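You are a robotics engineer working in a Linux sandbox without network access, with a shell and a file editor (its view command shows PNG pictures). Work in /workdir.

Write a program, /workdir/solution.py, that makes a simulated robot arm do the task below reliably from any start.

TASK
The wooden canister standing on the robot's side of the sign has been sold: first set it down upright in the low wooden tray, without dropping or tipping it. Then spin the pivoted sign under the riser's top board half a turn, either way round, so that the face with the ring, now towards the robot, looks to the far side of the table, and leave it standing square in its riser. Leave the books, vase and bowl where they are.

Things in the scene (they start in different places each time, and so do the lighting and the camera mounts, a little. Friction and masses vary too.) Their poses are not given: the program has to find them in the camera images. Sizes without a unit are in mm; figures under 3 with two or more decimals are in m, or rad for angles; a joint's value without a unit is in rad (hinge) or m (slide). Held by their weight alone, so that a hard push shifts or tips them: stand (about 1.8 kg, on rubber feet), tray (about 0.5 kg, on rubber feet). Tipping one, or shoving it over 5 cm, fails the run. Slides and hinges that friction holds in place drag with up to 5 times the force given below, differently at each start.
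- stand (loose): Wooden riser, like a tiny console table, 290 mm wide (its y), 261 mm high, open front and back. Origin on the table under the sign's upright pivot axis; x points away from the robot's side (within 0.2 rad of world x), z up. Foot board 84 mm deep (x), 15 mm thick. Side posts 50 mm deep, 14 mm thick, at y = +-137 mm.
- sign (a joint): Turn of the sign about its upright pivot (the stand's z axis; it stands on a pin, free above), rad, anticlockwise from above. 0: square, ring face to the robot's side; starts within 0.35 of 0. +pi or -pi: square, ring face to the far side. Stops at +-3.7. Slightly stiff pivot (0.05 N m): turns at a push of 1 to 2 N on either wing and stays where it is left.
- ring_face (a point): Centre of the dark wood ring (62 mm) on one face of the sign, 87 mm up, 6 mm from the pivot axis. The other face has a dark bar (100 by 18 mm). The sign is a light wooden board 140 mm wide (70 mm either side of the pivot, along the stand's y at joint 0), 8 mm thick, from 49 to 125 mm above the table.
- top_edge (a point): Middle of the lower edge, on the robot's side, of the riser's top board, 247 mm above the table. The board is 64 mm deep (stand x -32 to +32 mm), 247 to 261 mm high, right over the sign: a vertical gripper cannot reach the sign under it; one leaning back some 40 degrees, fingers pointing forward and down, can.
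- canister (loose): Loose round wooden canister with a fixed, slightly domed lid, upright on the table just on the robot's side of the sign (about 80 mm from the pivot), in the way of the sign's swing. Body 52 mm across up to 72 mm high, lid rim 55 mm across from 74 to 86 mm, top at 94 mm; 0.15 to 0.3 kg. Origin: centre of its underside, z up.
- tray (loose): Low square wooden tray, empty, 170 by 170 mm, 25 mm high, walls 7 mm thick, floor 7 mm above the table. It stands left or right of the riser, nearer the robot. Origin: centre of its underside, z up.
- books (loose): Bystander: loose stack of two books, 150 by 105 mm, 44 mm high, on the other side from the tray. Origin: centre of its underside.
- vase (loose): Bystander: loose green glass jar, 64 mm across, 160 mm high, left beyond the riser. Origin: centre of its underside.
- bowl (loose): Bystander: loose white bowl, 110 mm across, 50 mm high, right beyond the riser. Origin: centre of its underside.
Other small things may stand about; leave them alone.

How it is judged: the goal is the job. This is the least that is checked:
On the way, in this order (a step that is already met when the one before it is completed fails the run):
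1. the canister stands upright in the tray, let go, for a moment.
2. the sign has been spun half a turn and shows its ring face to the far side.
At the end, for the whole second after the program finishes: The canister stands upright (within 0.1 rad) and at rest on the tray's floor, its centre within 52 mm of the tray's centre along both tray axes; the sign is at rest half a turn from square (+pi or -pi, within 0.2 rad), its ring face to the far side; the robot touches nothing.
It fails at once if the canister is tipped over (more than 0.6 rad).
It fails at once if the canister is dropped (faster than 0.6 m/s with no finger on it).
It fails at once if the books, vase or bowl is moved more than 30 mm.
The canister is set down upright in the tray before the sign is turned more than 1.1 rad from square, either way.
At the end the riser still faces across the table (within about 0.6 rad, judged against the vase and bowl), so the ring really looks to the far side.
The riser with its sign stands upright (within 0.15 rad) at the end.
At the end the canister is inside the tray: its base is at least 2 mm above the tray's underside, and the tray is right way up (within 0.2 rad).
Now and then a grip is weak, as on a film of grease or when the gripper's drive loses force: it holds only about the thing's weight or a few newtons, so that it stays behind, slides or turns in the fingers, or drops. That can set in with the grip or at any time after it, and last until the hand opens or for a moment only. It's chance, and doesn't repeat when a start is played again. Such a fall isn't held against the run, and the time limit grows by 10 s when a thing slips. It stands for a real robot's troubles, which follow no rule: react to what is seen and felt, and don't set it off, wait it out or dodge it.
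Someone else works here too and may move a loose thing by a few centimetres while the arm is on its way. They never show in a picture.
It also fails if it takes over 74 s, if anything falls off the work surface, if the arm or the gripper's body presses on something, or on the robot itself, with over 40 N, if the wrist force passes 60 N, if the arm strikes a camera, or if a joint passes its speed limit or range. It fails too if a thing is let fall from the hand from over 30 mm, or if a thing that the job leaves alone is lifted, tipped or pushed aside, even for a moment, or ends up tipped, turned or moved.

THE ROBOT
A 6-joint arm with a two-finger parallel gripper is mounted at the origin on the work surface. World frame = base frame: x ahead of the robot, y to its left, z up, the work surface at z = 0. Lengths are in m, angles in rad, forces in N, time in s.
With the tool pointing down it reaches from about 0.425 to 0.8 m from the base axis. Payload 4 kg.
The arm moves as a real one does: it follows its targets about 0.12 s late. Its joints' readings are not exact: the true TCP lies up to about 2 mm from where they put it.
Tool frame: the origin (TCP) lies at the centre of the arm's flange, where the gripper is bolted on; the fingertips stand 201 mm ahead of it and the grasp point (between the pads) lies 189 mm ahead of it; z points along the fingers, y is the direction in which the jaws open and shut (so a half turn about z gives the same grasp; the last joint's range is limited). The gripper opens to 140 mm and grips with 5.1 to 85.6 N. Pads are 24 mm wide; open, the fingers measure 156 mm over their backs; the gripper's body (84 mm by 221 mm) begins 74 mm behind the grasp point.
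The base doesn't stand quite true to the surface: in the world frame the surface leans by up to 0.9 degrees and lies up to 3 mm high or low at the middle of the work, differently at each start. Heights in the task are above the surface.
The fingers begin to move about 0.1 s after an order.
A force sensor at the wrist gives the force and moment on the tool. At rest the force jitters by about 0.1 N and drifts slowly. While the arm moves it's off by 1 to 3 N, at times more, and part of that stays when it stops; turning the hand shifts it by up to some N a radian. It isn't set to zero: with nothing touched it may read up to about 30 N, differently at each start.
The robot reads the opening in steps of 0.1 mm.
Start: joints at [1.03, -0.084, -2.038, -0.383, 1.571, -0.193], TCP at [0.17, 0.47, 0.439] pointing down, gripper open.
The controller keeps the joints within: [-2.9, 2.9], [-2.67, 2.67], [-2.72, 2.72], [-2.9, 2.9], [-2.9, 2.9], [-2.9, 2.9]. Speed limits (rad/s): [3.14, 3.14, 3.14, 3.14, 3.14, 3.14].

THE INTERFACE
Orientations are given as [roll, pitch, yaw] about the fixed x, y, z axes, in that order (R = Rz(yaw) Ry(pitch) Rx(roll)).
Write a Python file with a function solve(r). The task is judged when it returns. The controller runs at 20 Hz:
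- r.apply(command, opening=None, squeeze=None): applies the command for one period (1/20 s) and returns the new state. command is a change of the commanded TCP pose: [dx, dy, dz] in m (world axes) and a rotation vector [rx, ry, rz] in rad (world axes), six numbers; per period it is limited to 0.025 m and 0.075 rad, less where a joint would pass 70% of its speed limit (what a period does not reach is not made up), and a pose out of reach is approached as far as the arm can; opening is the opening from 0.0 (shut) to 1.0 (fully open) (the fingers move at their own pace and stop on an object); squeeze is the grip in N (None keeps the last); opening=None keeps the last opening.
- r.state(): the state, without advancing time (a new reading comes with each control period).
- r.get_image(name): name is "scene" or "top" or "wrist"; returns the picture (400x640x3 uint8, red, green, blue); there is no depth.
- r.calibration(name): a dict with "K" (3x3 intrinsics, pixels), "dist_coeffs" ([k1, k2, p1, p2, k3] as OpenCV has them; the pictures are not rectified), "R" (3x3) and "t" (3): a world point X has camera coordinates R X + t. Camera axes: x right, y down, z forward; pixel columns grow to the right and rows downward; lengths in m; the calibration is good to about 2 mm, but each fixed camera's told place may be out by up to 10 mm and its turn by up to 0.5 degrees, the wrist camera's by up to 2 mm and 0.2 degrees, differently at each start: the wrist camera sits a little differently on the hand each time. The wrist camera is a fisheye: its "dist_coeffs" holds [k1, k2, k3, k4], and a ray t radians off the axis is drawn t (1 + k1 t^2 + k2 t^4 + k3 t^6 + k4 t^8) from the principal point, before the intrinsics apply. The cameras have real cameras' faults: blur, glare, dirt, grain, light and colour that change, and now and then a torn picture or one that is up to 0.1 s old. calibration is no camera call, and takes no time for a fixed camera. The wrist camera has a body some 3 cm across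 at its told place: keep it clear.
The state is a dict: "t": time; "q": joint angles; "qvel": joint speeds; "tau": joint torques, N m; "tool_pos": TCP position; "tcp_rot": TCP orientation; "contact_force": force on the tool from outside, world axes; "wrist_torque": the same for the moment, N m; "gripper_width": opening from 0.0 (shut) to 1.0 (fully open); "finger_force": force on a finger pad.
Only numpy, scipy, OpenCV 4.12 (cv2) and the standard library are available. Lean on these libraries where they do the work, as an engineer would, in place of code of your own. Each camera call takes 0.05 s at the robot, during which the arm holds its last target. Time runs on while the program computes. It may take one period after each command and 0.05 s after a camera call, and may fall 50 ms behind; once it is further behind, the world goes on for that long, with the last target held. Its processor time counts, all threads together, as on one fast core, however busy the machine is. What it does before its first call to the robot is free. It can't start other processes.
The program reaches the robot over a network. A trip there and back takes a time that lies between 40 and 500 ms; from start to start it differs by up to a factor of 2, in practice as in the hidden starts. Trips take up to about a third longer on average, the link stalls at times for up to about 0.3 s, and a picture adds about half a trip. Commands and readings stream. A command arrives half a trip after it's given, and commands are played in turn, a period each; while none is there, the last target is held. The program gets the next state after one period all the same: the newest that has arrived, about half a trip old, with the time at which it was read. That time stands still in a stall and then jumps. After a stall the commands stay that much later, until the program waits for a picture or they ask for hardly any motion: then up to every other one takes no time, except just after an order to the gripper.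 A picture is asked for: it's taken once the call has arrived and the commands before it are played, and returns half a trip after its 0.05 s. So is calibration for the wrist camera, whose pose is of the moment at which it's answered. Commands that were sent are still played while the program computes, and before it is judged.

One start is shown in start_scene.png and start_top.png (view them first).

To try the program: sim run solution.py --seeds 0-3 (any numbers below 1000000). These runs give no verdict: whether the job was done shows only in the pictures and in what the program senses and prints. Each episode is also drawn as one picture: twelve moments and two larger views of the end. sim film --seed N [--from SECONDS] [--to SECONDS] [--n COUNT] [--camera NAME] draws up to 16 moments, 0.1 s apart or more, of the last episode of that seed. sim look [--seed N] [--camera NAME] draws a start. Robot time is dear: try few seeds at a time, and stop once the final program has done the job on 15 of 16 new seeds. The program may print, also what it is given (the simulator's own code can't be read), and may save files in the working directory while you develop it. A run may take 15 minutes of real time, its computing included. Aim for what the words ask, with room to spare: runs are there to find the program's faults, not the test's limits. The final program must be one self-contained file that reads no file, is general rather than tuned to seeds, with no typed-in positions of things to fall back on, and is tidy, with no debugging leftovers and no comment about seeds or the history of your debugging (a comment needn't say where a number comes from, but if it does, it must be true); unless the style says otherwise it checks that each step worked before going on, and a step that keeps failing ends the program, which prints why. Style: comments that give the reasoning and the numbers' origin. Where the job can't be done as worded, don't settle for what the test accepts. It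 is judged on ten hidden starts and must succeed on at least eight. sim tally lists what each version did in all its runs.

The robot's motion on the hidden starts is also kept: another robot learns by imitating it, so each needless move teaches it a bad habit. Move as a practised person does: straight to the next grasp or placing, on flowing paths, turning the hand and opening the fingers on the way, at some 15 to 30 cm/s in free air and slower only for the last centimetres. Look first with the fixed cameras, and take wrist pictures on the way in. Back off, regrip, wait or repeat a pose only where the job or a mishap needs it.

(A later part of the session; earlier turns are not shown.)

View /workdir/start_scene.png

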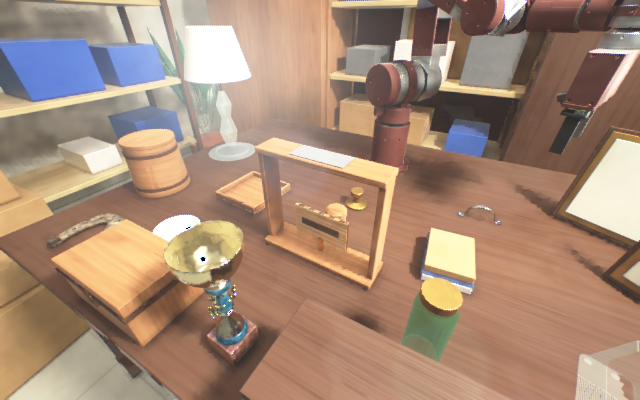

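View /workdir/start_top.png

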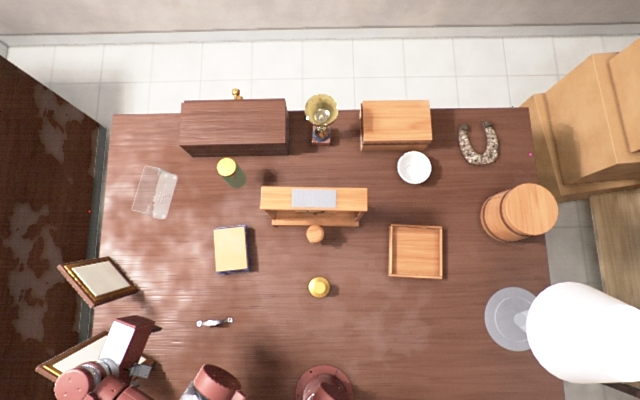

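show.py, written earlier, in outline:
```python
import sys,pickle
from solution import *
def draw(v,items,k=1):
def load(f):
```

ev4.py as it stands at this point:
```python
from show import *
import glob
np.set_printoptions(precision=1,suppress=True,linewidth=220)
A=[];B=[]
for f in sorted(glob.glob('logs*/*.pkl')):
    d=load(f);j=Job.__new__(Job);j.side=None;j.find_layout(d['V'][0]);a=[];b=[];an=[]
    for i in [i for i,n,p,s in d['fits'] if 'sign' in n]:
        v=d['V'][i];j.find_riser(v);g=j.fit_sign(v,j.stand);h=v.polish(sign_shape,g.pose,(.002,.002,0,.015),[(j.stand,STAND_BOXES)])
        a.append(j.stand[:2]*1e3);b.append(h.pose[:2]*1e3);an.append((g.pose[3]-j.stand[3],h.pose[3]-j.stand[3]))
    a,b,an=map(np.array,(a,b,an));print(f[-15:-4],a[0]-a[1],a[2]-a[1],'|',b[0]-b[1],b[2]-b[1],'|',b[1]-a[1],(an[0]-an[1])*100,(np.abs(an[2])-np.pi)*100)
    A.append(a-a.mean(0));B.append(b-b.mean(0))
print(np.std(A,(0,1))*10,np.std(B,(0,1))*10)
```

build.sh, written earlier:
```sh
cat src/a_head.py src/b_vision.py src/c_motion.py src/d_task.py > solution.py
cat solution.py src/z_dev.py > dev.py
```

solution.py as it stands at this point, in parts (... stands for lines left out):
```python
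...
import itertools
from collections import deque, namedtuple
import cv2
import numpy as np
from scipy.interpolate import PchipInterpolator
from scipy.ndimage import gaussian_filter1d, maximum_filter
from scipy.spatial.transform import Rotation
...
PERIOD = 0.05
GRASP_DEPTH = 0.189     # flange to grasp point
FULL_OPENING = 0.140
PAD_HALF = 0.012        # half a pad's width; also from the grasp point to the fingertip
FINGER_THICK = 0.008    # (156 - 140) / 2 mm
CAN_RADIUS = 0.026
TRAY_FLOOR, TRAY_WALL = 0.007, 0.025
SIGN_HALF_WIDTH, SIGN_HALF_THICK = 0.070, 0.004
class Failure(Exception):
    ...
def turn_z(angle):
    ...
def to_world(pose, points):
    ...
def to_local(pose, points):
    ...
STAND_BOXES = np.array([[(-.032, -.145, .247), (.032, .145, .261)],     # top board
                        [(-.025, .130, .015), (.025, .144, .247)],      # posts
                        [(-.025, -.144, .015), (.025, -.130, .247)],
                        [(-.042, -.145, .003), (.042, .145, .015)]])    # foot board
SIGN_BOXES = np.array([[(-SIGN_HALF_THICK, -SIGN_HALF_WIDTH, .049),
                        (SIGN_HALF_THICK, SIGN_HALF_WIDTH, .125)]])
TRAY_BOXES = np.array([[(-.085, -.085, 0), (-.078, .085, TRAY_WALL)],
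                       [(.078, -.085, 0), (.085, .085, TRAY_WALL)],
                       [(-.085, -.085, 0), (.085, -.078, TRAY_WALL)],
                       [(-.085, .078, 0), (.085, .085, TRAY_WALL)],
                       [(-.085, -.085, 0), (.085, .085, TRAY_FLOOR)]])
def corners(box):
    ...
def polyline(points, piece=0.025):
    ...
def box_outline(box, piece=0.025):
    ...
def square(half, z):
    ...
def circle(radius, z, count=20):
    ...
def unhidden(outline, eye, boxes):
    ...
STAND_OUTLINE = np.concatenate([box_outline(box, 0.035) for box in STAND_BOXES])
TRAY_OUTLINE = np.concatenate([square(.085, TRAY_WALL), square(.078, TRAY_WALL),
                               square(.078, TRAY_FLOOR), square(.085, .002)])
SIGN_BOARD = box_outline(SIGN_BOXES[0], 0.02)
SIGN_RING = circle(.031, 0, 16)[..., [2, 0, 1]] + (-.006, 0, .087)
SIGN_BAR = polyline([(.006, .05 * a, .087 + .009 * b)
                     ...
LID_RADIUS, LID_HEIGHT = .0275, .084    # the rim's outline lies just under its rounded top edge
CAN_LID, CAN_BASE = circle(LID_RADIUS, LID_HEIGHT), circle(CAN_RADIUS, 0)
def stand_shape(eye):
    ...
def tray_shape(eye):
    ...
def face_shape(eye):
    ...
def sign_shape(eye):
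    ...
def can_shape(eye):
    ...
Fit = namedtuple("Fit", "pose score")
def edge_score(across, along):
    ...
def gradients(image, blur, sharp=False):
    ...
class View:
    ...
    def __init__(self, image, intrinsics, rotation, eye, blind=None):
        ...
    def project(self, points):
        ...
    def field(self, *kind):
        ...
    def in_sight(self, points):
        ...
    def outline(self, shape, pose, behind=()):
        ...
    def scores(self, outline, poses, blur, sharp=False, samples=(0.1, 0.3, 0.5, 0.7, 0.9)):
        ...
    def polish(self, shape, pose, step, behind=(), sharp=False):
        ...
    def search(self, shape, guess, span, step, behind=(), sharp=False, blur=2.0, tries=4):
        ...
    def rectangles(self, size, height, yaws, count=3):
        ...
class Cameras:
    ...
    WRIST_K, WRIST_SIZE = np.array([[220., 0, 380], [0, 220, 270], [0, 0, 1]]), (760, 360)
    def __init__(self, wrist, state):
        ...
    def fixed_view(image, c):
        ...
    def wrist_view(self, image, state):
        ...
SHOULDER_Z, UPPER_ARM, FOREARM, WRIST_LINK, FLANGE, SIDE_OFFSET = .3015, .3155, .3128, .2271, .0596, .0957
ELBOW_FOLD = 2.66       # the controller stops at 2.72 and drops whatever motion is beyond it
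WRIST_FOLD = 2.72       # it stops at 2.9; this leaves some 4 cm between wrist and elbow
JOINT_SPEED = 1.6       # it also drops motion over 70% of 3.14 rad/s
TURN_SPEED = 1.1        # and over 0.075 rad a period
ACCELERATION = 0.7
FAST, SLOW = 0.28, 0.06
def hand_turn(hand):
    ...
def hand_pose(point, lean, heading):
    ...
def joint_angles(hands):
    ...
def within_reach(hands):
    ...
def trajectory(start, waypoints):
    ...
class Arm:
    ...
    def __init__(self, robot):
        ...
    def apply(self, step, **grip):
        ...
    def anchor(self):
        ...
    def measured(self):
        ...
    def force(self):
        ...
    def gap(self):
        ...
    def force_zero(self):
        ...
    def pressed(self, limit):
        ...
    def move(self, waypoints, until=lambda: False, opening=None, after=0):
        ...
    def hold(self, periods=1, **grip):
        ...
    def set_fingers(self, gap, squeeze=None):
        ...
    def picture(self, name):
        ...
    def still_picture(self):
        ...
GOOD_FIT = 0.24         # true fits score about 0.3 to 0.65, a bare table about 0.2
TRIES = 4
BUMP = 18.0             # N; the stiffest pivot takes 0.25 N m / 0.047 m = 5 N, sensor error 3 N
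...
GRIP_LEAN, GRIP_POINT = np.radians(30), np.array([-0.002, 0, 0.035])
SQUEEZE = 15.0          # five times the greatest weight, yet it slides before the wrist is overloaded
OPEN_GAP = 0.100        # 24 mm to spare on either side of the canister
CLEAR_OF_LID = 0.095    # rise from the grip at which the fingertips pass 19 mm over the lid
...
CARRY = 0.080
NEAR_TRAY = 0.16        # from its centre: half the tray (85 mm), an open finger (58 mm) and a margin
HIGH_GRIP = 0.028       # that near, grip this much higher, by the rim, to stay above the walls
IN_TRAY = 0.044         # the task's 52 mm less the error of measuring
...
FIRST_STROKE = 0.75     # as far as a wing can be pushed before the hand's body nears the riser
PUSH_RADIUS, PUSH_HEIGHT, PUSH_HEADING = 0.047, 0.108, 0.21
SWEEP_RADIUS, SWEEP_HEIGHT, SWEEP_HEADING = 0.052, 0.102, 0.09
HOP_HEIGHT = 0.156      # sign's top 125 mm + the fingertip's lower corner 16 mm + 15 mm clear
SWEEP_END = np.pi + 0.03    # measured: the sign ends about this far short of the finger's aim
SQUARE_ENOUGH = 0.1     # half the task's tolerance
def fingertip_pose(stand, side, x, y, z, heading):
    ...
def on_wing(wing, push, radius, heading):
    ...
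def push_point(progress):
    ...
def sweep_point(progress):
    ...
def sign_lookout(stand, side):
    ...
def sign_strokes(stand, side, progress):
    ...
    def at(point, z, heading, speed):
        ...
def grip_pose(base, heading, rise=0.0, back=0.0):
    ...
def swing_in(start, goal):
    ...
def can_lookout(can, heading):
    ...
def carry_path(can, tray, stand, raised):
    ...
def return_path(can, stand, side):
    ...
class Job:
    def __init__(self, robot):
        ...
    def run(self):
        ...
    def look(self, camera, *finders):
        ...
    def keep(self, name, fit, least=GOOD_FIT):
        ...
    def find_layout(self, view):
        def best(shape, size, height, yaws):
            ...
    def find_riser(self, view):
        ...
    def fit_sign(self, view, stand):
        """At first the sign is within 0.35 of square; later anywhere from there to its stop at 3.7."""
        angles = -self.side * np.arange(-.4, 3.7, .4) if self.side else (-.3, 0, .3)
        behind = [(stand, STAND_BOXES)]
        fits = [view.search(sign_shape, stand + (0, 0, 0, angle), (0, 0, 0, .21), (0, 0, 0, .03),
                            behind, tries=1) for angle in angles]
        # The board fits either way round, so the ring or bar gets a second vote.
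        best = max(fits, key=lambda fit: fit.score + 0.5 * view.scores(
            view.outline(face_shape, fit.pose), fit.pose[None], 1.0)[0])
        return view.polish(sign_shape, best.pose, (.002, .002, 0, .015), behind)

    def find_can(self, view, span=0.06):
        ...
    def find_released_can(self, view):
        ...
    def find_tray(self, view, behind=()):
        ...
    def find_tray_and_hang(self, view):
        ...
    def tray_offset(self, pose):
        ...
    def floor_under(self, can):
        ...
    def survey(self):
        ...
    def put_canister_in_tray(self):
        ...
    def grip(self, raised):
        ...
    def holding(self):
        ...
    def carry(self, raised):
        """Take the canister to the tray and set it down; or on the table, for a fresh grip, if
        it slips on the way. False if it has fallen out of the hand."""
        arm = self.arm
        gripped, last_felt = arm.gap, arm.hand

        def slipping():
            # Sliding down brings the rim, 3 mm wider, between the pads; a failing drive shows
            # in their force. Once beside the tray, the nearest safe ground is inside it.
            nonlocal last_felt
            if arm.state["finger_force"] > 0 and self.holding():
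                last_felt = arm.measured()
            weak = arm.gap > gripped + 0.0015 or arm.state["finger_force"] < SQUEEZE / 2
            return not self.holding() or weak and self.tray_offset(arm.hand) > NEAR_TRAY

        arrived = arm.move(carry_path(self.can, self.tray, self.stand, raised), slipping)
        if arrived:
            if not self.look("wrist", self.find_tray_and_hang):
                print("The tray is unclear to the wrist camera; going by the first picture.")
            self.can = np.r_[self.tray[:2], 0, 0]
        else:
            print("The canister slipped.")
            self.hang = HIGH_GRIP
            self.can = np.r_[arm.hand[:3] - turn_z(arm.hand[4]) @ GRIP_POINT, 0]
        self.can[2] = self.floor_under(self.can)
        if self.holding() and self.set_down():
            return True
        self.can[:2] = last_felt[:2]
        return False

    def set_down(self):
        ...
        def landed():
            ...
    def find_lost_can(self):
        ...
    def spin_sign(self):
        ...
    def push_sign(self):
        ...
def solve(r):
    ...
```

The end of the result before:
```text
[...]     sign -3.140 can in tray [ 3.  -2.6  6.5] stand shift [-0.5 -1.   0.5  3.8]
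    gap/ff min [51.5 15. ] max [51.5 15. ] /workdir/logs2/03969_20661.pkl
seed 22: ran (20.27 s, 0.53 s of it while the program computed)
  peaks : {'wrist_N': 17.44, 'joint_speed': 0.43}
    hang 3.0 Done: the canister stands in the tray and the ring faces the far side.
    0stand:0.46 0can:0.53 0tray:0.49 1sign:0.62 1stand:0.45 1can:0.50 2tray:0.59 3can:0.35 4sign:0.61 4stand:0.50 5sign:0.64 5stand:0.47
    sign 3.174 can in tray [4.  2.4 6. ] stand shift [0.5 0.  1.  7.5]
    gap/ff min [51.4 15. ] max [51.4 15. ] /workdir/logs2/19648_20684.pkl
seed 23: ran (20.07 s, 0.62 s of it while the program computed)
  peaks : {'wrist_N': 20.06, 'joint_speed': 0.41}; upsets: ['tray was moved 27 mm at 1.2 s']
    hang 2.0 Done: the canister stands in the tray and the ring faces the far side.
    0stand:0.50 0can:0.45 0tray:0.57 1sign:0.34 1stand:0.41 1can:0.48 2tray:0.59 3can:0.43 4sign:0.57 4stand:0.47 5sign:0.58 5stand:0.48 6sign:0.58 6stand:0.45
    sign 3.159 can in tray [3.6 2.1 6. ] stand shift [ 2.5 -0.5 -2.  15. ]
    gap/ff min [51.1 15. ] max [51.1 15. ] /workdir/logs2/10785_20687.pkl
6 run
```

```bash
cd /workdir; python3 -c "
from show import *
np.set_printoptions(suppress=True,precision=4)
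trace(load('logs2/10720_20671.pkl'),4.9,8.6,1)
out=[]
for f in ('00957_20663','10785_20687','21877_20667'):
  d=load('logs2/'+f+'.pkl')
  for x in d['fits']:
     if x[1] in('stand','sign'): print(x)
  for i in (1,4): out.append(draw(d['V'][i],[({'stand':stand_shape,'sign':sign_shape,'can':can_shape}[n],p) for j,n,p,s in d['fits'] if j==i]))
cv2.imwrite('m.png',np.vstack([np.hstack(out[i:i+2]) for i in (0,2,4)])[...,::-1])
"
```

View /workdir/m.png

```text
 4.93 [513.7  31.7  36.2] [ 1.   0.4 -0.1] gap 51.4 ff 15.0 
 4.97 [513.7  31.7  36.2] [0.6 0.4 0.1] gap 51.4 ff 15.0 
 5.03 [513.7  31.7  36.2] [ 0.5  0.3 -0.2] gap 51.4 ff 15.0 
 5.08 [513.7  31.7  36.2] [ 0.6  0.4 -0.2] gap 51.4 ff 15.0 
 5.12 [513.7  31.7  36.2] [ 1.   0.5 -0.1] gap 51.2 ff 9.4 
 5.19 [513.8  31.7  36.2] [ 1.1  0.1 -0.2] gap 51.1 ff 6.3 
 5.23 [513.8  31.7  36.4] [ 1.2  0.4 -1.4] gap 51.1 ff 6.2 
 5.29 [513.9  31.6  37.6] [ 1.6  0.5 -1.6] gap 51.1 ff 6.2 
 5.33 [513.8  31.6  39.3] [ 1.2  0.4 -1.9] gap 51.1 ff 6.2 
 5.39 [513.9  31.6  42.8] [ 0.7  0.9 -0.9] gap 51.0 ff 15.0 
 5.43 [514.3  31.6  44.4] [ 0.9  0.4 -1. ] gap 51.0 ff 15.0 
 5.49 [514.2  31.5  44.4] [ 1.1  0.2 -2. ] gap 51.0 ff 15.0 
 5.54 [513.9  31.5  44. ] [ 1.   0.1 -1.8] gap 51.0 ff 15.0 
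 5.59 [513.7  31.6  43.1] [ 1.4  0.3 -1.8] gap 51.0 ff 15.0 
 5.63 [513.5  31.5  42.2] [ 0.6  0.3 -3. ] gap 51.0 ff 15.0 
 5.69 [513.5  31.5  41.4] [ 1.5  0.2 -1.9] gap 51.0 ff 15.0 
 5.73 [513.6  31.5  40.7] [ 1.5 -0.2 -2.1] gap 51.0 ff 15.0 
 5.78 [513.6  31.5  39.7] [ 1.1 -0.1 -2.4] gap 51.0 ff 15.0 
 5.83 [513.8  31.4  39.4] [-0.2  0.3  1.5] gap 51.0 ff 15.0 
 5.89 [514.3  31.4  39.3] [-1.7  0.5  5.4] gap 51.0 ff 15.0 
 5.94 [514.8  31.4  39.3] [-2.1  0.3  9.5] gap 51.0 ff 15.0 0.7142857142857143
 5.99 [515.2  31.4  39.3] [-2.9  0.7 12.2] gap 51.0 ff 15.0 
 6.03 [515.5  31.3  39.2] [-3.1  1.  14.2] gap 51.0 ff 15.0 
 6.07 [515.7  31.3  39.2] [-4.3  0.6 16.3] gap 51.0 ff 15.0 
 6.13 [514.5  31.4  36.4] [ 1.1  0.6 -2.3] gap 54.6 ff 0.0 0.7142857142857143
 6.18 [513.6  31.3  35.6] [ 0.6  0.6 -1.7] gap 63.2 ff 0.0 
 6.23 [513.8  31.4  37.3] [ 1.2  0.8 -0.5] gap 73.3 ff 0.0 
 6.28 [513.8  31.4  38.2] [ 1.   0.5 -0.1] gap 84.1 ff 0.0 
 6.33 [513.8  31.3  38.7] [1.  0.4 0.1] gap 93.9 ff 0.0 
 6.38 [513.7  31.4  38.6] [ 1.2  0.3 -0.2] gap 97.9 ff 0.0 
 6.44 [513.6  31.4  38.6] [ 1.   0.3 -0.1] gap 99.3 ff 0.0 
 6.48 [513.6  31.4  38.5] [1.4 0.2 0. ] gap 99.8 ff 0.0 
 6.53 [513.5  31.4  38.5] [1.3 0.1 0. ] gap 99.9 ff 0.0 
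 6.78 [513.5  31.4  38.5] [1.4 0.3 0. ] gap 100.0 ff 0.0 0.7142857142857143
 6.83 [513.5  31.3  38.5] [ 1.3  0.1 -0. ] gap 100.0 ff 0.0 
 6.88 [513.5  31.3  38.5] [ 1.5  0.2 -0. ] gap 100.0 ff 0.0 
 6.92 [513.5  31.3  38.4] [ 1.2  0.3 -0.2] gap 100.0 ff 0.0 
 6.98 [514.4  31.   38. ] [ 0.6  0.5 -0.3] gap 100.0 ff 0.0 0.0
 7.03 [515.7  30.6  37.9] [ 0.7 -0.  -0.3] gap 100.0 ff 0.0 
 7.08 [517.   30.1  37.5] [ 1.  -0.3 -0.8] gap 100.0 ff 0.0 
 7.12 [517.7  29.9  37.2] [ 1.3  0.  -0.3] gap 99.7 ff 0.0 
 7.17 [517.8  29.9  37. ] [1.3 0.4 0.2] gap 93.8 ff 0.0 
 7.22 [517.8  29.9  36.9] [0.9 0.4 0.2] gap 84.6 ff 0.0 
 7.27 [517.8  30.   36.8] [1.  0.3 0.4] gap 75.9 ff 0.0 
 7.33 [517.8  30.   36.7] [ 0.9  0.  -0.1] gap 63.2 ff 0.0 
 7.37 [517.8  30.   36.7] [1.  0.2 0.1] gap 54.1 ff 0.0 
 7.43 [517.8  30.1  36.6] [0.7 0.3 0.5] gap 51.0 ff 15.0 
 7.47 [517.8  30.1  36.6] [0.7 0.5 0.7] gap 51.0 ff 15.0 
 7.53 [517.8  30.1  36.6] [0.7 0.1 0.8] gap 51.0 ff 15.0 
 7.58 [517.8  30.1  36.6] [0.5 0.3 1. ] gap 51.0 ff 15.0 
 7.63 [517.8  30.1  36.6] [0.  0.4 1.1] gap 51.0 ff 15.0 
 7.68 [517.8  30.1  36.6] [0.1 0.3 1.4] gap 51.0 ff 15.0 
 7.72 [517.8  30.1  36.6] [0.1 0.3 1.4] gap 51.0 ff 15.0 
 7.78 [517.5  30.   36.7] [ 1.6  0.1 -3.2] gap 51.0 ff 15.0 
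 7.81 [517.   30.   37.5] [ 0.8  0.2 -4.2] gap 51.0 ff 15.0 
 7.88 [516.8  30.2  42.7] [ 1.8  0.7 -3. ] gap 51.0 ff 15.0 
 7.92 [517.   30.1  47.4] [ 2.2 -0.6 -2.6] gap 51.0 ff 15.0 
 7.97 [517.1  30.1  54.4] [ 1.3 -0.  -2.8] gap 51.0 ff 15.0 
 8.03 [517.   30.2  61.5] [ 2.  -0.2 -2.2] gap 51.0 ff 15.0 
 8.07 [516.9  30.1  66.5] [ 2.   0.5 -2.6] gap 51.0 ff 15.0 
 8.13 [516.5  30.1  73.5] [ 1.3 -0.8 -1.9] gap 51.0 ff 15.0 
 8.17 [516.1  30.5  77.7] [ 1.5 -0.1 -1.7] gap 51.0 ff 15.0 
 8.22 [515.2  32.9  85.8] [ 2.1 -2.1 -2.7] gap 51.0 ff 15.0 
 8.28 [514.2  36.8  93.3] [ 0.9 -0.8 -2.4] gap 51.0 ff 15.0 
 8.32 [513.2  41.5  99.9] [ 0.3 -1.1 -2.6] gap 51.0 ff 15.0 
 8.38 [511.7  49.2 108. ] [ 1.3  0.5 -1.2] gap 51.0 ff 15.0 
 8.43 [510.3  55.4 112.8] [ 0.8 -0.2 -1.1] gap 51.0 ff 15.0 
 8.47 [508.7  61.6 115.4] [ 2.1 -1.1 -2.5] gap 51.0 ff 15.0 
 8.53 [506.8  68.5 116.4] [ 1.8 -1.1 -2.5] gap 51.0 ff 15.0 
 8.57 [504.3  76.8 116.3] [ 1.9 -1.5 -2.5] gap 51.0 ff 15.0 
(0, 'stand', array([ 0.6021,  0.0422,  0.    , -0.175 ]), 0.5398525595664978)
(1, 'sign', array([ 0.5996,  0.0352, -0.0015, -0.1712]), 0.3566397726535797)
(1, 'stand', array([ 0.5996,  0.0352, -0.0015, -0.1862]), 0.4180546828678676)
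(4, 'sign', array([ 0.5971,  0.0322, -0.003 , -0.075 ]), 0.4823731482028961)
(4, 'stand', array([ 0.5971,  0.0322, -0.003 , -0.1862]), 0.4646243027278355)
(6, 'sign', array([ 0.5966,  0.0327, -0.003 ,  3.0137]), 0.4905146658420563)
(6, 'stand', array([ 0.5966,  0.0327, -0.003 , -0.1862]), 0.4426500043090509)
(0, 'stand', array([ 0.6131,  0.0037,  0.    , -0.16  ]), 0.4971199631690979)
(1, 'sign', array([0.6141, 0.0007, 0.003 , 0.125 ]), 0.34335044026374817)
(1, 'stand', array([ 0.6141,  0.0007,  0.003 , -0.145 ]), 0.4060553823198591)
(4, 'sign', array([0.6116, 0.0102, 0.002 , 0.0412]), 0.572143018245697)
(4, 'stand', array([ 0.6116,  0.0102,  0.002 , -0.1488]), 0.4727367354977516)
(5, 'sign', array([0.6111, 0.0107, 0.002 , 0.0387]), 0.5804276466369629)
(5, 'stand', array([ 0.6111,  0.0107,  0.002 , -0.1488]), 0.4772549790720786)
(6, 'sign', array([0.6086, 0.0112, 0.004 , 2.995 ]), 0.5830119252204895)
(6, 'stand', array([ 0.6086,  0.0112,  0.004 , -0.1638]), 0.44973853169655315)
(0, 'stand', array([ 0.5872, -0.0079,  0.    ,  0.015 ]), 0.4750611484050751)
(1, 'sign', array([ 0.5867, -0.0034,  0.003 , -0.2775]), 0.5111474394798279)
(1, 'stand', array([ 0.5867, -0.0034,  0.003 ,  0.0375]), 0.3960082997446475)
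(4, 'sign', array([ 0.5877, -0.0044, -0.0005, -0.2725]), 0.5497108101844788)
(4, 'stand', array([ 0.5877, -0.0044, -0.0005,  0.0262]), 0.4413510094518247)
(5, 'sign', array([ 0.5877, -0.0049, -0.0025, -3.14  ]), 0.5459988117218018)
(5, 'stand', array([ 0.5877, -0.0049, -0.0025,  0.0337]), 0.4258705896715964)
```

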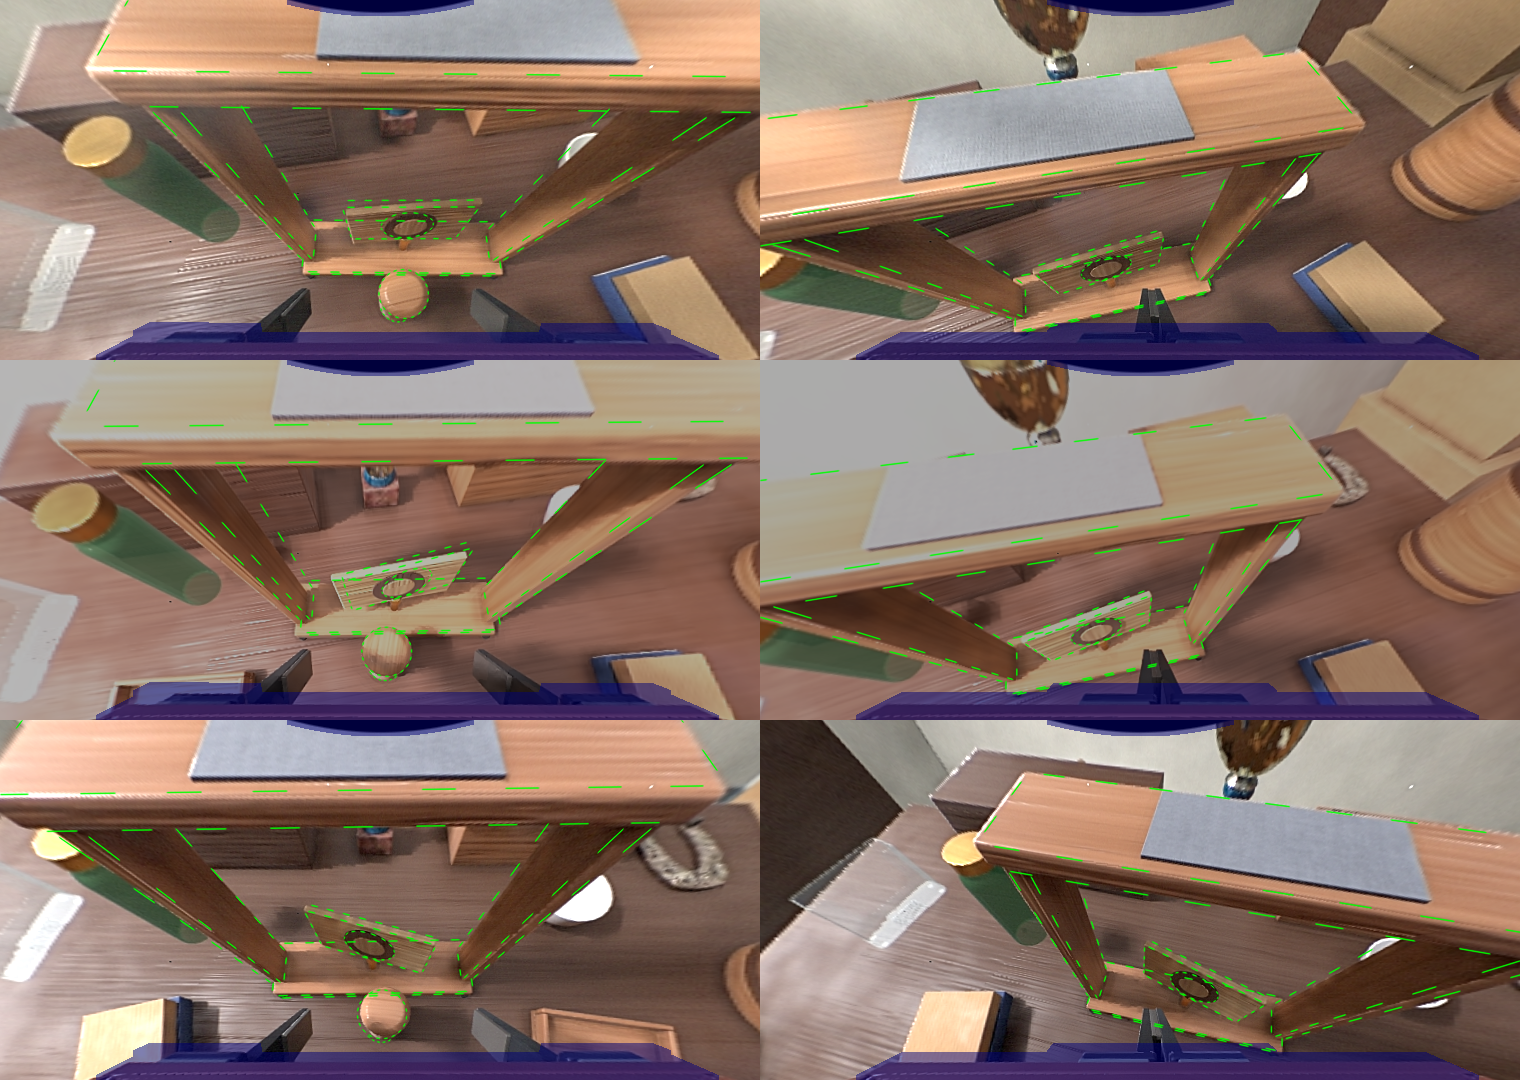

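```bash
cd /workdir; python3 - <<'E'
def rep(a,b):
    global s
    assert s.count(a)==1,(s.count(a),a); s=s.replace(a,b)
s=open('src/d_task.py').read()
rep("        return view.polish(sign_shape, best.pose, (.002, .002, 0, .015), behind)\n","        return view.search(sign_shape, best.pose, (.008, .012, 0, .12), (.004, .004, 0, .03), behind)\n")
a=s.index("        gripped, last_felt =");b=s.index("        arrived = ")
s=s[:a]+'''        gripped, last_felt, last_firm = arm.gap, arm.hand, arm.state["t"]

        def slipping():
            nonlocal last_felt, last_firm
            if arm.state["finger_force"] > 0 and self.holding():
                last_felt = arm.measured()
            if arm.state["finger_force"] > SQUEEZE / 2:
                last_firm = arm.state["t"]
            # Sliding far down brings the rim, 3 mm wider, between the pads. A failing drive shows
            # in their force; a mere flicker of it, with nothing sliding, calls for no new grip.
            weak = arm.gap > gripped + 0.0015 or arm.state["t"] - last_firm > 0.4
            # Once beside the tray, the nearest safe ground is inside it.
            return not self.holding() or (weak and self.tray_offset(arm.hand) > NEAR_TRAY)

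'''+s[b:]
open('src/d_task.py','w').write(s)
E
sh build.sh; sed -i 's/h=v.polish(sign_shape,g.pose.*/h=g/' ev4.py; OMP_NUM_THREADS=1 python3 ev4.py | cut -c1-11,36-; sed -n '/^class Arm/,$p' solution.py; awk 'length>110' solution.py
```

```text
06945_19628 | [-0.  -0.5] [-1. -1.] | [0. 0.] [0. 0.] [-4.3 -4.3]
07170_19629 [-0.5 -0.5] [1.5 0.5] | [0. 0.] [-0.4 -0.4] [1. 1.]
12737_19583 | [ 1.  -0.5] [ 1.  -0.5] | [0. 0.] [-0.6 -0.6] [-9.4 -9.4]
15606_19644 [ 2.  -1.5] [ 0. -0.] | [0. 0.] [-1.5 -1.5] [-3.9 -3.9]
30191_196461. 0.] [-0.5  0.5] | [0. 0.] [-0.4 -0.4] [-2. -2.]
33737_19646 [-1.5  0.5] [0.  0.5] | [0. 0.] [-0.4 -0.4] [-1.3 -1.3]
34950_196303.5 0. ] [-0.  0.] | [0. 0.] [-2.3 -2.3] [-0.5 -0.5]
40400_19581 [-2.  0.] [-0.  -0.5] | [0. 0.] [-0.4 -0.4] [-3.4 -3.4]
45966_19645 | [-0.5  0.5] [-0.5  0.5] | [0. 0.] [-0.7 -0.7] [-5.4 -5.4]
62693_19628 | [-2.   0.5] [-0.5  0.5] | [0. 0.] [-0.6 -0.6] [-3.5 -3.5]
00957_20663 [ 0. -1.] [-0.5  0.5] | [0. 0.] [-0.3 -0.3] [5.8 5.8]
01121_20039 | [-0.5  0. ] [ 0.  -0.5] | [0. 0.] [-0. -0.] [-0.2 -0.2]
03969_20661 0.] [0.5 1. ] | [0. 0.] [1.3 1.3] [-0.2 -0.2]
07170_20137 [-0.5  0. ] [1.5 0.5] | [0. 0.] [-0.8 -0.8] [5.5 5.5]
10720_20671-0.5 -1. ] [-0.5  0. ] | [0. 0.] [0.4 0.4] [-1.3 -1.3]
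10785_20687 | [-1.   0.5] [-0.5  0.5] | [0. 0.] [-1.5 -1.5] [-295.4 -295.4]
10922_20061 | [-1.5 -0.5] [-0.5  0. ] | [0. 0.] [0.4 0.4] [1.3 1.3]
14701_20061 | [-1.5  0. ] [-0.5  0. ] | [0. 0.] [-0.4 -0.4] [-0.2 -0.2]
18439_200402. 0.] [ 1.5 -1. ] | [0. 0.] [2.4 2.4] [-9.2 -9.2]
19249_20040 [-2.   0.5] [-3.  0.] | [0. 0.] [-2. -2.] [0.6 0.6]
19648_20684 | [-3.   0.5] [-0.5  0. ] | [0. 0.] [0. 0.] [3.2 3.2]
20094_20638 | [-3.   0.5] [-0.5  0.5] | [0. 0.] [0.3 0.3] [29.5 29.5]
20637_20040 [ 0. -3.] [ 0.  -2.5] | [0. 0.] [0.9 0.9] [-2.4 -2.4]
21877_20667 [-1.  1.] [ 0.  -0.5] | [0. 0.] [-1.5 -1.5] [3.2 3.2]
34950_201100. 0.] [-1.5 -1. ] | [0. 0.] [-0. -0.] [3.2 3.2]
45966_20164 [-0.5  0. ] [-1.  0.] | [0. 0.] [-0.4 -0.4] [2.1 2.1]
49232_206110.  0.5] [3.  1.5] | [0. 0.] [-0.8 -0.8] [-100.8 -100.8]
class Arm:
    """Streams trajectories. Commands are increments, so it keeps the commanded pose itself."""

    def __init__(self, robot):
        self.robot = robot
        self.state = robot.state()
        self.recent = deque([self.force], maxlen=9)
        self.anchor()

    def apply(self, step, **grip):
        self.state = self.robot.apply(step, **grip)
        self.recent.append(self.force)

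    def anchor(self):
        """At rest in free air the arm is where it was told to be: take that as the commanded pose."""
        self.flange = np.array(self.state["tool_pos"])
        self.turn = Rotation.from_euler("xyz", self.state["tcp_rot"])
        self.hand = self.measured()

    def measured(self):
        tool = Rotation.from_euler("xyz", self.state["tcp_rot"]).as_matrix()
        return hand_pose(self.state["tool_pos"] + GRASP_DEPTH * tool[:, 2],
                         np.arctan2(tool[2, 0], -tool[2, 2]), np.arctan2(tool[0, 1], -tool[1, 1]))

    @property
    def force(self):
        return np.array(self.state["contact_force"])

    @property
    def gap(self):
        return self.state["gripper_width"] * FULL_OPENING

    def force_zero(self):
        """The sensor has an offset that drifts, so contacts are judged against its recent level."""
        return np.median(self.recent, axis=0)

    def pressed(self, limit):
        """A test for `move`: has the force changed by over `limit` from what it is now?"""
        zero = self.force_zero()
        return lambda: np.linalg.norm(self.force - zero) > limit

    def move(self, waypoints, until=lambda: False, opening=None, after=0):
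        """Follow the waypoints, ordering the opening once `after` of them are passed. Returns
        False if the test `until` cut the move short."""
        for hand, passed in zip(*trajectory(self.hand, waypoints)):
            turn = hand_turn(hand)
            flange = hand[:3] - turn.apply([0, 0, GRASP_DEPTH])
            step = np.r_[flange - self.flange, (turn * self.turn.inv()).as_rotvec()]
            self.apply(step, opening=opening if passed >= after else None)
            if passed >= after:
                opening = None
            self.hand, self.flange, self.turn = hand, flange, turn
            if until():
                return False
        return True

    def hold(self, periods=1, **grip):
        for _ in range(periods):
            self.apply(np.zeros(6), **grip)
            grip = {}

    def set_fingers(self, gap, squeeze=None):
        """Order a gap; wait until it is reached or the fingers have stopped on something."""
        self.hold(opening=gap / FULL_OPENING, squeeze=squeeze)
        gaps = [self.gap]
        for _ in range(50):
            before = self.state["t"]
            self.hold()
            if self.state["t"] > before:        # a stalled link repeats its last reading
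                gaps.append(self.gap)
            stopped = len(gaps) > 6 and np.ptp(gaps[-3:]) < 0.0003 and abs(gaps[-1] - gaps[0]) > 0.003
            if stopped or abs(self.gap - gap) < 0.012:
                return

    def picture(self, name):
        image = self.robot.get_image(name)
        self.state = self.robot.state()
        return image

    def still_picture(self):
        """A wrist picture whose pose is known. The arm lags 0.12 s and a picture may be 0.1 s
        old, hence the four periods' rest."""
        self.hold(4)
        for _ in range(3):
            image = self.picture("wrist")
            if np.abs(self.state["qvel"]).max() < 0.03:
                self.anchor()
                break
        return image


# ---------------------------------------------------------------- the job

GOOD_FIT = 0.24         # true fits score about 0.3 to 0.65, a bare table about 0.2
TRIES = 4
BUMP = 18.0             # N; the stiffest pivot takes 0.25 N m / 0.047 m = 5 N, sensor error 3 N

# Leaning 30 degrees keeps the wrist camera 5 cm short of the top board. With the grasp point
# 35 mm up, the slanted pads lie on the body alone, below the lid's wider rim, and their lowest
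# corner is 18 mm above the base.
GRIP_LEAN, GRIP_POINT = np.radians(30), np.array([-0.002, 0, 0.035])
SQUEEZE = 15.0          # five times the greatest weight, yet it slides before the wrist is overloaded
OPEN_GAP = 0.100        # 24 mm to spare on either side of the canister
CLEAR_OF_LID = 0.095    # rise from the grip at which the fingertips pass 19 mm over the lid
# Carried this high, a canister that slips out falls clear of the pads instead of being dragged
# over by its lid, and one that slides down to its rim still clears the tray's wall.
CARRY = 0.080
NEAR_TRAY = 0.16        # from its centre: half the tray (85 mm), an open finger (58 mm) and a margin
HIGH_GRIP = 0.028       # that near, grip this much higher, by the rim, to stay above the walls
IN_TRAY = 0.044         # the task's 52 mm less the error of measuring

# The sign's strokes are laid out in the riser's frame for a clockwise turn, and mirrored
# (side = -1) for an anticlockwise one. `progress` is the angle turned from square.
FIRST_STROKE = 0.75     # as far as a wing can be pushed before the hand's body nears the riser
PUSH_RADIUS, PUSH_HEIGHT, PUSH_HEADING = 0.047, 0.108, 0.21
SWEEP_RADIUS, SWEEP_HEIGHT, SWEEP_HEADING = 0.052, 0.102, 0.09
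HOP_HEIGHT = 0.156      # sign's top 125 mm + the fingertip's lower corner 16 mm + 15 mm clear
SWEEP_END = np.pi + 0.03    # measured: the sign ends about this far short of the finger's aim
SQUARE_ENOUGH = 0.1     # half the task's tolerance


def fingertip_pose(stand, side, x, y, z, heading):
    """The hand pose that puts the middle of the shut fingers' leading edge at (x, y, z). The
    deeper they reach, the more the hand leans, to stay off the top board; further out it is
    steeper, or the wrist would fold into its limit."""
    lean = np.radians(np.interp(x, (-0.05, 0.03), (36, 48)))
    hand = hand_pose(to_world(stand, (x, side * y, z)), lean, stand[3] + side * heading)
    hand[:3] -= hand_turn(hand).apply([PAD_HALF, 0, PAD_HALF])
    return hand


def on_wing(wing, push, radius, heading):
    """Where the fingers' leading edge is when a corner of it touches a wing at `radius`;
    `wing` points along the wing and `push` the way it is to go."""
    lead = FINGER_THICK * abs(push @ (-np.sin(heading), np.cos(heading)))
    return radius * wing - (SIGN_HALF_THICK + lead) * push


def push_point(progress):
    """First stroke: the left wing is pushed away from the robot."""
    s, c = np.sin(progress), np.cos(progress)
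    return on_wing(np.array([s, c]), np.array([c, -s]), PUSH_RADIUS, PUSH_HEADING)


def sweep_point(progress):
    """Second stroke: the right wing is swept round the robot's side. Until it points at the
    hand, the finger's flank bears on the wing's end. The finger follows that end's arc, since
    friction could jam a straight sideways push."""
    s, c = np.sin(progress), np.cos(progress)
    wing, push = np.array([-s, -c]), np.array([-c, s])
    if progress > np.pi / 2 - SWEEP_HEADING:
        return on_wing(wing, push, SWEEP_RADIUS, SWEEP_HEADING)
    overlap = turn_z(SWEEP_HEADING)[:2, :2] @ (SIGN_HALF_WIDTH - SWEEP_RADIUS, -FINGER_THICK)
    return SIGN_HALF_WIDTH * wing - SIGN_HALF_THICK * push + overlap


def sign_lookout(stand, side):
    """Before the wing that is pushed, with the whole riser in the wrist camera's view."""
    return fingertip_pose(stand, side, -0.06, 0.045, 0.15, PUSH_HEADING)


def sign_strokes(stand, side, progress):
    """The strokes, each a list of waypoints, that take the sign from `progress` to half a turn."""
    def at(point, z, heading, speed):
        return fingertip_pose(stand, side, *point, z, heading), speed

    strokes, sweep = [], []
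    if progress < FIRST_STROKE - 0.1:
        push = [at(push_point(progress) - (0.012, 0), PUSH_HEIGHT + 0.002, PUSH_HEADING, FAST)]
        push += [at(push_point(p), PUSH_HEIGHT, PUSH_HEADING, SLOW)
                 for p in np.linspace(progress, FIRST_STROKE, 4)]
        strokes.append(push)
        sweep.append(at((-0.008, 0.030), HOP_HEIGHT - 0.012, PUSH_HEADING - 0.03, FAST))
        progress = FIRST_STROKE
    touch = sweep_point(progress)
    if progress < 2.5:
        # Over the wing and down behind it, 2 cm off, to meet it moving along its arc.
        entry = touch + 0.02 * np.array([0.7 * np.cos(progress), -1.0])
        sweep += [at((min(touch[0], -0.024), touch[1] + 0.025), HOP_HEIGHT, SWEEP_HEADING, FAST),
                  at(entry - (0.008, -0.004), HOP_HEIGHT - 0.015, SWEEP_HEADING, FAST),
                  at(entry, SWEEP_HEIGHT + 0.008, SWEEP_HEADING, FAST)]
    else:
        sweep.append(at(touch - (0.02, 0), SWEEP_HEIGHT + 0.005, SWEEP_HEADING, FAST))
    for p in np.linspace(progress, SWEEP_END, int((np.pi - progress) / 0.25) + 2):
        steady = progress + 0.1 < p < np.pi - 0.1
        sweep.append(at(sweep_point(p), SWEEP_HEIGHT, SWEEP_HEADING, 2 * SLOW if steady else SLOW))
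    return strokes + [sweep]


def grip_pose(base, heading, rise=0.0, back=0.0):
    """The hand's pose on a canister whose base is at `base`, or risen and drawn back from it."""
    return hand_pose(base[:3] + turn_z(heading) @ (GRIP_POINT + (-back, 0, rise)), GRIP_LEAN, heading)


def swing_in(start, goal):
    """From beside the base to in front of the riser, on an arc that stays short of it. The hand
    leans late, because leaning this near the base would fold the elbow to its limit."""
    bearing = (np.arctan2(start[1], start[0]) + np.arctan2(goal[1], goal[0])) / 2
    radius = min(np.hypot(*start[:2]), np.hypot(*goal[:2]))
    middle = hand_pose((radius * np.cos(bearing), radius * np.sin(bearing), 0.3 * start[2] + 0.7 * goal[2]),
                       0.25 * goal[3], 0.4 * start[4] + 0.6 * goal[4])
    return [(middle, FAST), (goal, FAST)]


def can_lookout(can, heading):
    return grip_pose(can, heading, CLEAR_OF_LID, 0.025)


def carry_path(can, tray, stand, raised):
    """Straight up, then across, passing the riser's post 9 cm off. It ends 3 cm short of the
    tray's centre, from where the wrist camera sees most of the tray past the canister."""
    heading = stand[3]
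    path = [(grip_pose(can, heading, raised + 0.5 * CARRY, 0.001), 2 * SLOW)]
    start, end = to_local(stand, can[:3]), to_local(stand, tray[:3])
    if abs(end[1] - start[1]) > 0.2:
        first, middle = start + 0.13 * (end - start), (start + end) / 2
        middle[0] = min(middle[0], -0.115)
        path += [(grip_pose(to_world(stand, p), heading, raised + CARRY), FAST) for p in (first, middle)]
    return path + [(grip_pose(tray, heading, raised + CARRY, 0.03), FAST)]


def return_path(can, stand, side):
    """Up off the canister, then across to the sign."""
    clear = grip_pose(can, stand[3], CLEAR_OF_LID - 0.005, 0.015)
    goal = sign_lookout(stand, side)
    middle = (clear + goal) / 2
    point = to_local(stand, middle[:3])
    middle[:3] = to_world(stand, (min(point[0], -0.11), point[1], 0.13))
    return [(clear, FAST), (middle, FAST), (goal, FAST)]


class Job:
    def __init__(self, robot):
        self.arm = Arm(robot)
        wrist = robot.calibration("wrist")
        self.cameras = Cameras(wrist, robot.state())
        self.stand = self.tray = self.can = None    # poses, as last seen
        self.side = None        # +1: the sign is turned clockwise, -1: anticlockwise
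        self.progress = 0.0     # how far it stands turned that way
        self.hang = 0.0         # how much lower than usual the canister sits in the hand

    def run(self):
        self.survey()
        self.put_canister_in_tray()
        self.spin_sign()

    # ------------------------------------------------------------ looking
    # Each find_ method fits one thing to a view, keeps the result if it is good and says if it was.

    def look(self, camera, *finders):
        """Run the finders on one picture, and those that fail on up to two more, since glare
        and tears come and go. True if all succeeded."""
        for _ in range(3):
            if camera == "wrist":
                view = self.cameras.wrist_view(self.arm.still_picture(), self.arm.state)
            else:
                view = self.cameras.fixed_view(self.arm.picture(camera), self.arm.robot.calibration(camera))
            finders = [find for find in finders if not find(view)]
            if not finders:
                return True
        return False

    def keep(self, name, fit, least=GOOD_FIT):
        if fit.score > least:
            setattr(self, name, fit.pose)
        return fit.score > least

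    def find_layout(self, view):
        def best(shape, size, height, yaws):
            return max((view.polish(shape, pose, (.003, .003, 0, .02))
                        for pose in view.rectangles(size, height, yaws)), key=lambda fit: fit.score)

        if not self.keep("stand", best(stand_shape, (.064, .290), .261, np.arange(-.25, .26, .05))):
            return False
        # The canister is about 80 mm before the pivot. That will do as a first aim if it is faint.
        self.can = np.r_[to_world(self.stand, (-.08, 0, 0)), 0]
        self.keep("can", view.search(can_shape, self.can, (.02, .04, 0, 0), (.004, .004, 0, 0), blur=1.0))
        return self.keep("tray", best(tray_shape, (.168, .168), TRAY_WALL, np.arange(-.75, .8, .075)))

    def find_riser(self, view):
        """The riser, then the sign in it: a sign that fits also vouches for the riser's pose."""
        for span in ((.032, .032, 0, .03), (.052, .052, 0, .15)):   # the wider if it has been moved
            stand = view.search(stand_shape, self.stand, span, (.004, .004, .004, .03))
            sign = self.fit_sign(view, stand.pose)
            if min(stand.score, sign.score) > 1.3 * GOOD_FIT:
                break
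        stand.pose[:2] = sign.pose[:2]      # the sign's crisp ends place the pivot best
        # A jump since the last wrist picture may be a torn picture: the next one has to agree.
        jumped = self.side is not None and np.linalg.norm(stand.pose[:2] - self.stand[:2]) > 0.009
        if sign.score < GOOD_FIT or not self.keep("stand", stand):
            return False
        angle = sign.pose[3] - stand.pose[3]
        self.side = self.side or (-1 if angle > 0 else 1)   # go on the way it is already turned
        self.progress = -self.side * angle
        return not jumped

    def fit_sign(self, view, stand):
        """At first the sign is within 0.35 of square; later anywhere from there to its stop at 3.7."""
        angles = -self.side * np.arange(-.4, 3.7, .4) if self.side else (-.3, 0, .3)
        behind = [(stand, STAND_BOXES)]
        fits = [view.search(sign_shape, stand + (0, 0, 0, angle), (0, 0, 0, .21), (0, 0, 0, .03),
                            behind, tries=1) for angle in angles]
        # The board fits either way round, so the ring or bar gets a second vote.
        best = max(fits, key=lambda fit: fit.score + 0.5 * view.scores(
            view.outline(face_shape, fit.pose), fit.pose[None], 1.0)[0])
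        return view.search(sign_shape, best.pose, (.008, .012, 0, .12), (.004, .004, 0, .03), behind)

    def find_can(self, view, span=0.06):
        self.can[2] = self.floor_under(self.can)
        found = self.keep("can", view.search(can_shape, self.can, (span, span, 0, 0), (.003, .003, .002, 0),
                                             [(self.stand, STAND_BOXES)], sharp=True))
        self.can[2] = self.floor_under(self.can)    # the large things give the better height
        return found

    def find_released_can(self, view):
        """A round lid at the right height between the opened fingers shows that the canister
        stands upright on its own. This close, a few millimetres of height change its size."""
        fit = view.search(can_shape, self.can, (.016, .008, .008, 0), (.002, .002, .004, 0), sharp=True)
        return self.keep("can", fit, 0.18)  # wood on wood is faint, but so small a search gives 0.15 at most

    def find_tray(self, view, behind=()):
        """Searches 6 cm around: the top camera's error plus a shift by someone else."""
        guess = np.r_[self.tray[:2], self.stand[2], self.tray[3]]
        return self.keep("tray", view.search(tray_shape, guess, (.06, .06, 0, .1),
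                                             (.005, .005, .004, .05), behind))

    def find_tray_and_hang(self, view):
        """With the canister in the hand. If its lid is not made out, it may have slid to its rim."""
        usual = np.r_[self.arm.hand[:3] - turn_z(self.arm.hand[4]) @ GRIP_POINT, self.arm.hand[4]]
        held = view.search(can_shape, usual - (0, 0, .02, 0), (.016, 0, .028, 0), (.002, .001, .004, 0),
                           sharp=True)
        self.hang = max(usual[2] - held.pose[2], 0) if held.score > GOOD_FIT else HIGH_GRIP
        with_fingers = np.array([[(-.028, -.036, 0), (.028, .036, .09)]])
        return self.find_tray(view, [(usual, with_fingers)])

    def tray_offset(self, pose):
        return np.abs(to_local(self.tray, pose[:3])[:2]).max()

    def floor_under(self, can):
        return self.tray[2] + TRAY_FLOOR if self.tray_offset(can) < 0.07 else self.stand[2]

    def survey(self):
        # The scene camera is second best: from there the riser can hide part of the tray.
        if not (self.look("top", self.find_layout) or self.look("scene", self.find_layout)):
            raise Failure("neither fixed camera shows the riser and the tray")

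    # ------------------------------------------------------------ the canister

    def put_canister_in_tray(self):
        arm = self.arm
        arm.move(swing_in(arm.hand, can_lookout(self.can, self.stand[3])))
        if not self.look("wrist", self.find_riser, self.find_can):
            raise Failure("the wrist camera does not show the riser and the canister")
        for _ in range(TRIES):
            raised = HIGH_GRIP if self.tray_offset(self.can) < NEAR_TRAY else 0.0
            set_down = self.grip(raised) and self.carry(raised)
            if not (set_down and self.look("wrist", self.find_released_can)):
                self.find_lost_can()
            if self.tray_offset(self.can) < IN_TRAY:
                return
            print("The canister is not in the tray yet; gripping it again.")
        raise Failure(f"the canister is not in the tray after {TRIES} tries")

    def grip(self, raised):
        """Go down round the canister and shut the fingers. True if they stop at its width."""
        arm, heading = self.arm, self.stand[3]
        path = [(grip_pose(self.can, heading, raised + 0.02, 0.006), FAST),
                (grip_pose(self.can, heading, raised), 2 * SLOW)]
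        if arm.hand[2] < path[0][0][2]:     # regripping: the fingers are round it already
            del path[0]
        if not arm.move(path, arm.pressed(10), opening=OPEN_GAP / FULL_OPENING):
            return False
        arm.set_fingers(0, SQUEEZE)
        return abs(arm.gap - 2 * CAN_RADIUS) < 0.005

    def holding(self):
        return self.arm.gap > 2 * CAN_RADIUS - 0.006

    def carry(self, raised):
        """Take the canister to the tray and set it down; or on the table, for a fresh grip, if
        it slips on the way. False if it has fallen out of the hand."""
        arm = self.arm
        gripped, last_felt, last_firm = arm.gap, arm.hand, arm.state["t"]

        def slipping():
            nonlocal last_felt, last_firm
            if arm.state["finger_force"] > 0 and self.holding():
                last_felt = arm.measured()
            if arm.state["finger_force"] > SQUEEZE / 2:
                last_firm = arm.state["t"]
            # Sliding far down brings the rim, 3 mm wider, between the pads. A failing drive shows
            # in their force; a mere flicker of it, with nothing sliding, calls for no new grip.
            weak = arm.gap > gripped + 0.0015 or arm.state["t"] - last_firm > 0.4
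            # Once beside the tray, the nearest safe ground is inside it.
            return not self.holding() or (weak and self.tray_offset(arm.hand) > NEAR_TRAY)

        arrived = arm.move(carry_path(self.can, self.tray, self.stand, raised), slipping)
        if arrived:
            if not self.look("wrist", self.find_tray_and_hang):
                print("The tray is unclear to the wrist camera; going by the first picture.")
            self.can = np.r_[self.tray[:2], 0, 0]
        else:
            print("The canister slipped.")
            self.hang = HIGH_GRIP
            self.can = np.r_[arm.hand[:3] - turn_z(arm.hand[4]) @ GRIP_POINT, 0]
        self.can[2] = self.floor_under(self.can)
        if self.holding() and self.set_down():
            return True
        self.can[:2] = last_felt[:2]
        return False

    def set_down(self):
        """Lower the canister until the floor pushes back, and let go. False if it fell out first."""
        arm, heading = self.arm, self.arm.hand[4]
        zero = arm.force_zero()[2]

        def landed():
            return arm.force[2] - zero > 4.5 or not self.holding()  # moving, the sensor errs by 3 N

        # Heights are good to about 5 mm. The last stretch is slow because the arm goes on for a
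        # quarter of a second after the touch and presses with about 3 N a millimetre.
        path = [(grip_pose(self.can, heading, rise), speed) for rise, speed in
                ((self.hang + 0.03, FAST), (self.hang + 0.006, 1.5 * SLOW), (-0.01, 0.018))]
        touch_z = grip_pose(self.can, heading, self.hang + 0.008)[2]
        while True:
            path = [point for point in path if point[0][2] < arm.hand[2] - 0.001]
            if not path or arm.move(path, landed) or arm.measured()[2] < touch_z:
                break
            # Felt higher than expected: let go only if it is firm, and still there at rest.
            arm.hold(5)
            if arm.force[2] - zero > 8 or not self.holding():
                break
            zero = arm.force[2]
        if not self.holding():
            return False
        arm.move([(arm.measured(), FAST)], opening=OPEN_GAP / FULL_OPENING)    # stop pressing
        arm.set_fingers(OPEN_GAP)
        return True

    def find_lost_can(self):
        """After a missed grip or a fall: open the hand, rise and search around."""
        arm = self.arm
        arm.set_fingers(OPEN_GAP)
        arm.move([(can_lookout(self.can, self.stand[3]), FAST)])
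        if not self.look("wrist", lambda view: self.find_can(view, 0.11)):
            raise Failure("the canister is not to be seen standing upright")
        if self.tray_offset(self.can) < NEAR_TRAY:
            self.look("wrist", self.find_tray)
            self.can[2] = self.floor_under(self.can)
        above = can_lookout(self.can, self.stand[3])
        if self.tray_offset(self.can) >= IN_TRAY and np.linalg.norm(above[:2] - arm.hand[:2]) > 0.03:
            arm.move([(above, FAST)])
            self.look("wrist", self.find_can)

    # ------------------------------------------------------------ the sign

    def spin_sign(self):
        arm = self.arm
        arm.move(return_path(self.can, self.stand, self.side), opening=0, after=2)
        for attempt in range(TRIES + 1):
            if not self.look("wrist", self.find_riser):
                raise Failure("the wrist camera does not show the riser and its sign")
            if abs(self.progress - np.pi) < SQUARE_ENOUGH:
                return
            if attempt < TRIES:
                self.push_sign()
        raise Failure(f"the sign is still {abs(self.progress - np.pi):.2f} rad off after {TRIES} tries")

    def push_sign(self):
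        """Turn the sign from where it stands to half a turn, then draw back to look at it."""
        arm, side, progress = self.arm, self.side, self.progress
        if progress > np.pi:    # gone too far: the mirrored sweep brings it back
            side, progress = -side, 2 * np.pi - progress
        back = [(sign_lookout(self.stand, side), FAST)]
        bumped = arm.pressed(BUMP)
        for stroke in sign_strokes(self.stand, side, progress):
            if not arm.move(stroke, bumped):
                print("The hand met more force than the sign should need; backing out.")
                out = arm.measured()
                out[:3] -= hand_turn(out).apply([0, 0, 0.05])
                back.insert(0, (out, FAST))
                break
            arm.hold(2)         # the arm's lag would otherwise cut the end off the stroke
        arm.move(back)


def solve(r):
    try:
        Job(r).run()
        print("Done: the canister stands in the tray and the ring faces the far side.")
    except Failure as reason:
        print(f"Stopped: {reason}.")
Traceback (most recent call last):
  File "/workdir/ev4.py", line 12, in <module>
    print(np.std(A,(0,1))*10,np.std(B,(0,1))*10)
          ~~~~~~^^^^^^^^^
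ValueError: setting an array element with a sequence. The requested array has an inhomogeneous shape after 1 dimensions. The detected shape was (27,) + inhomogeneous part.
```

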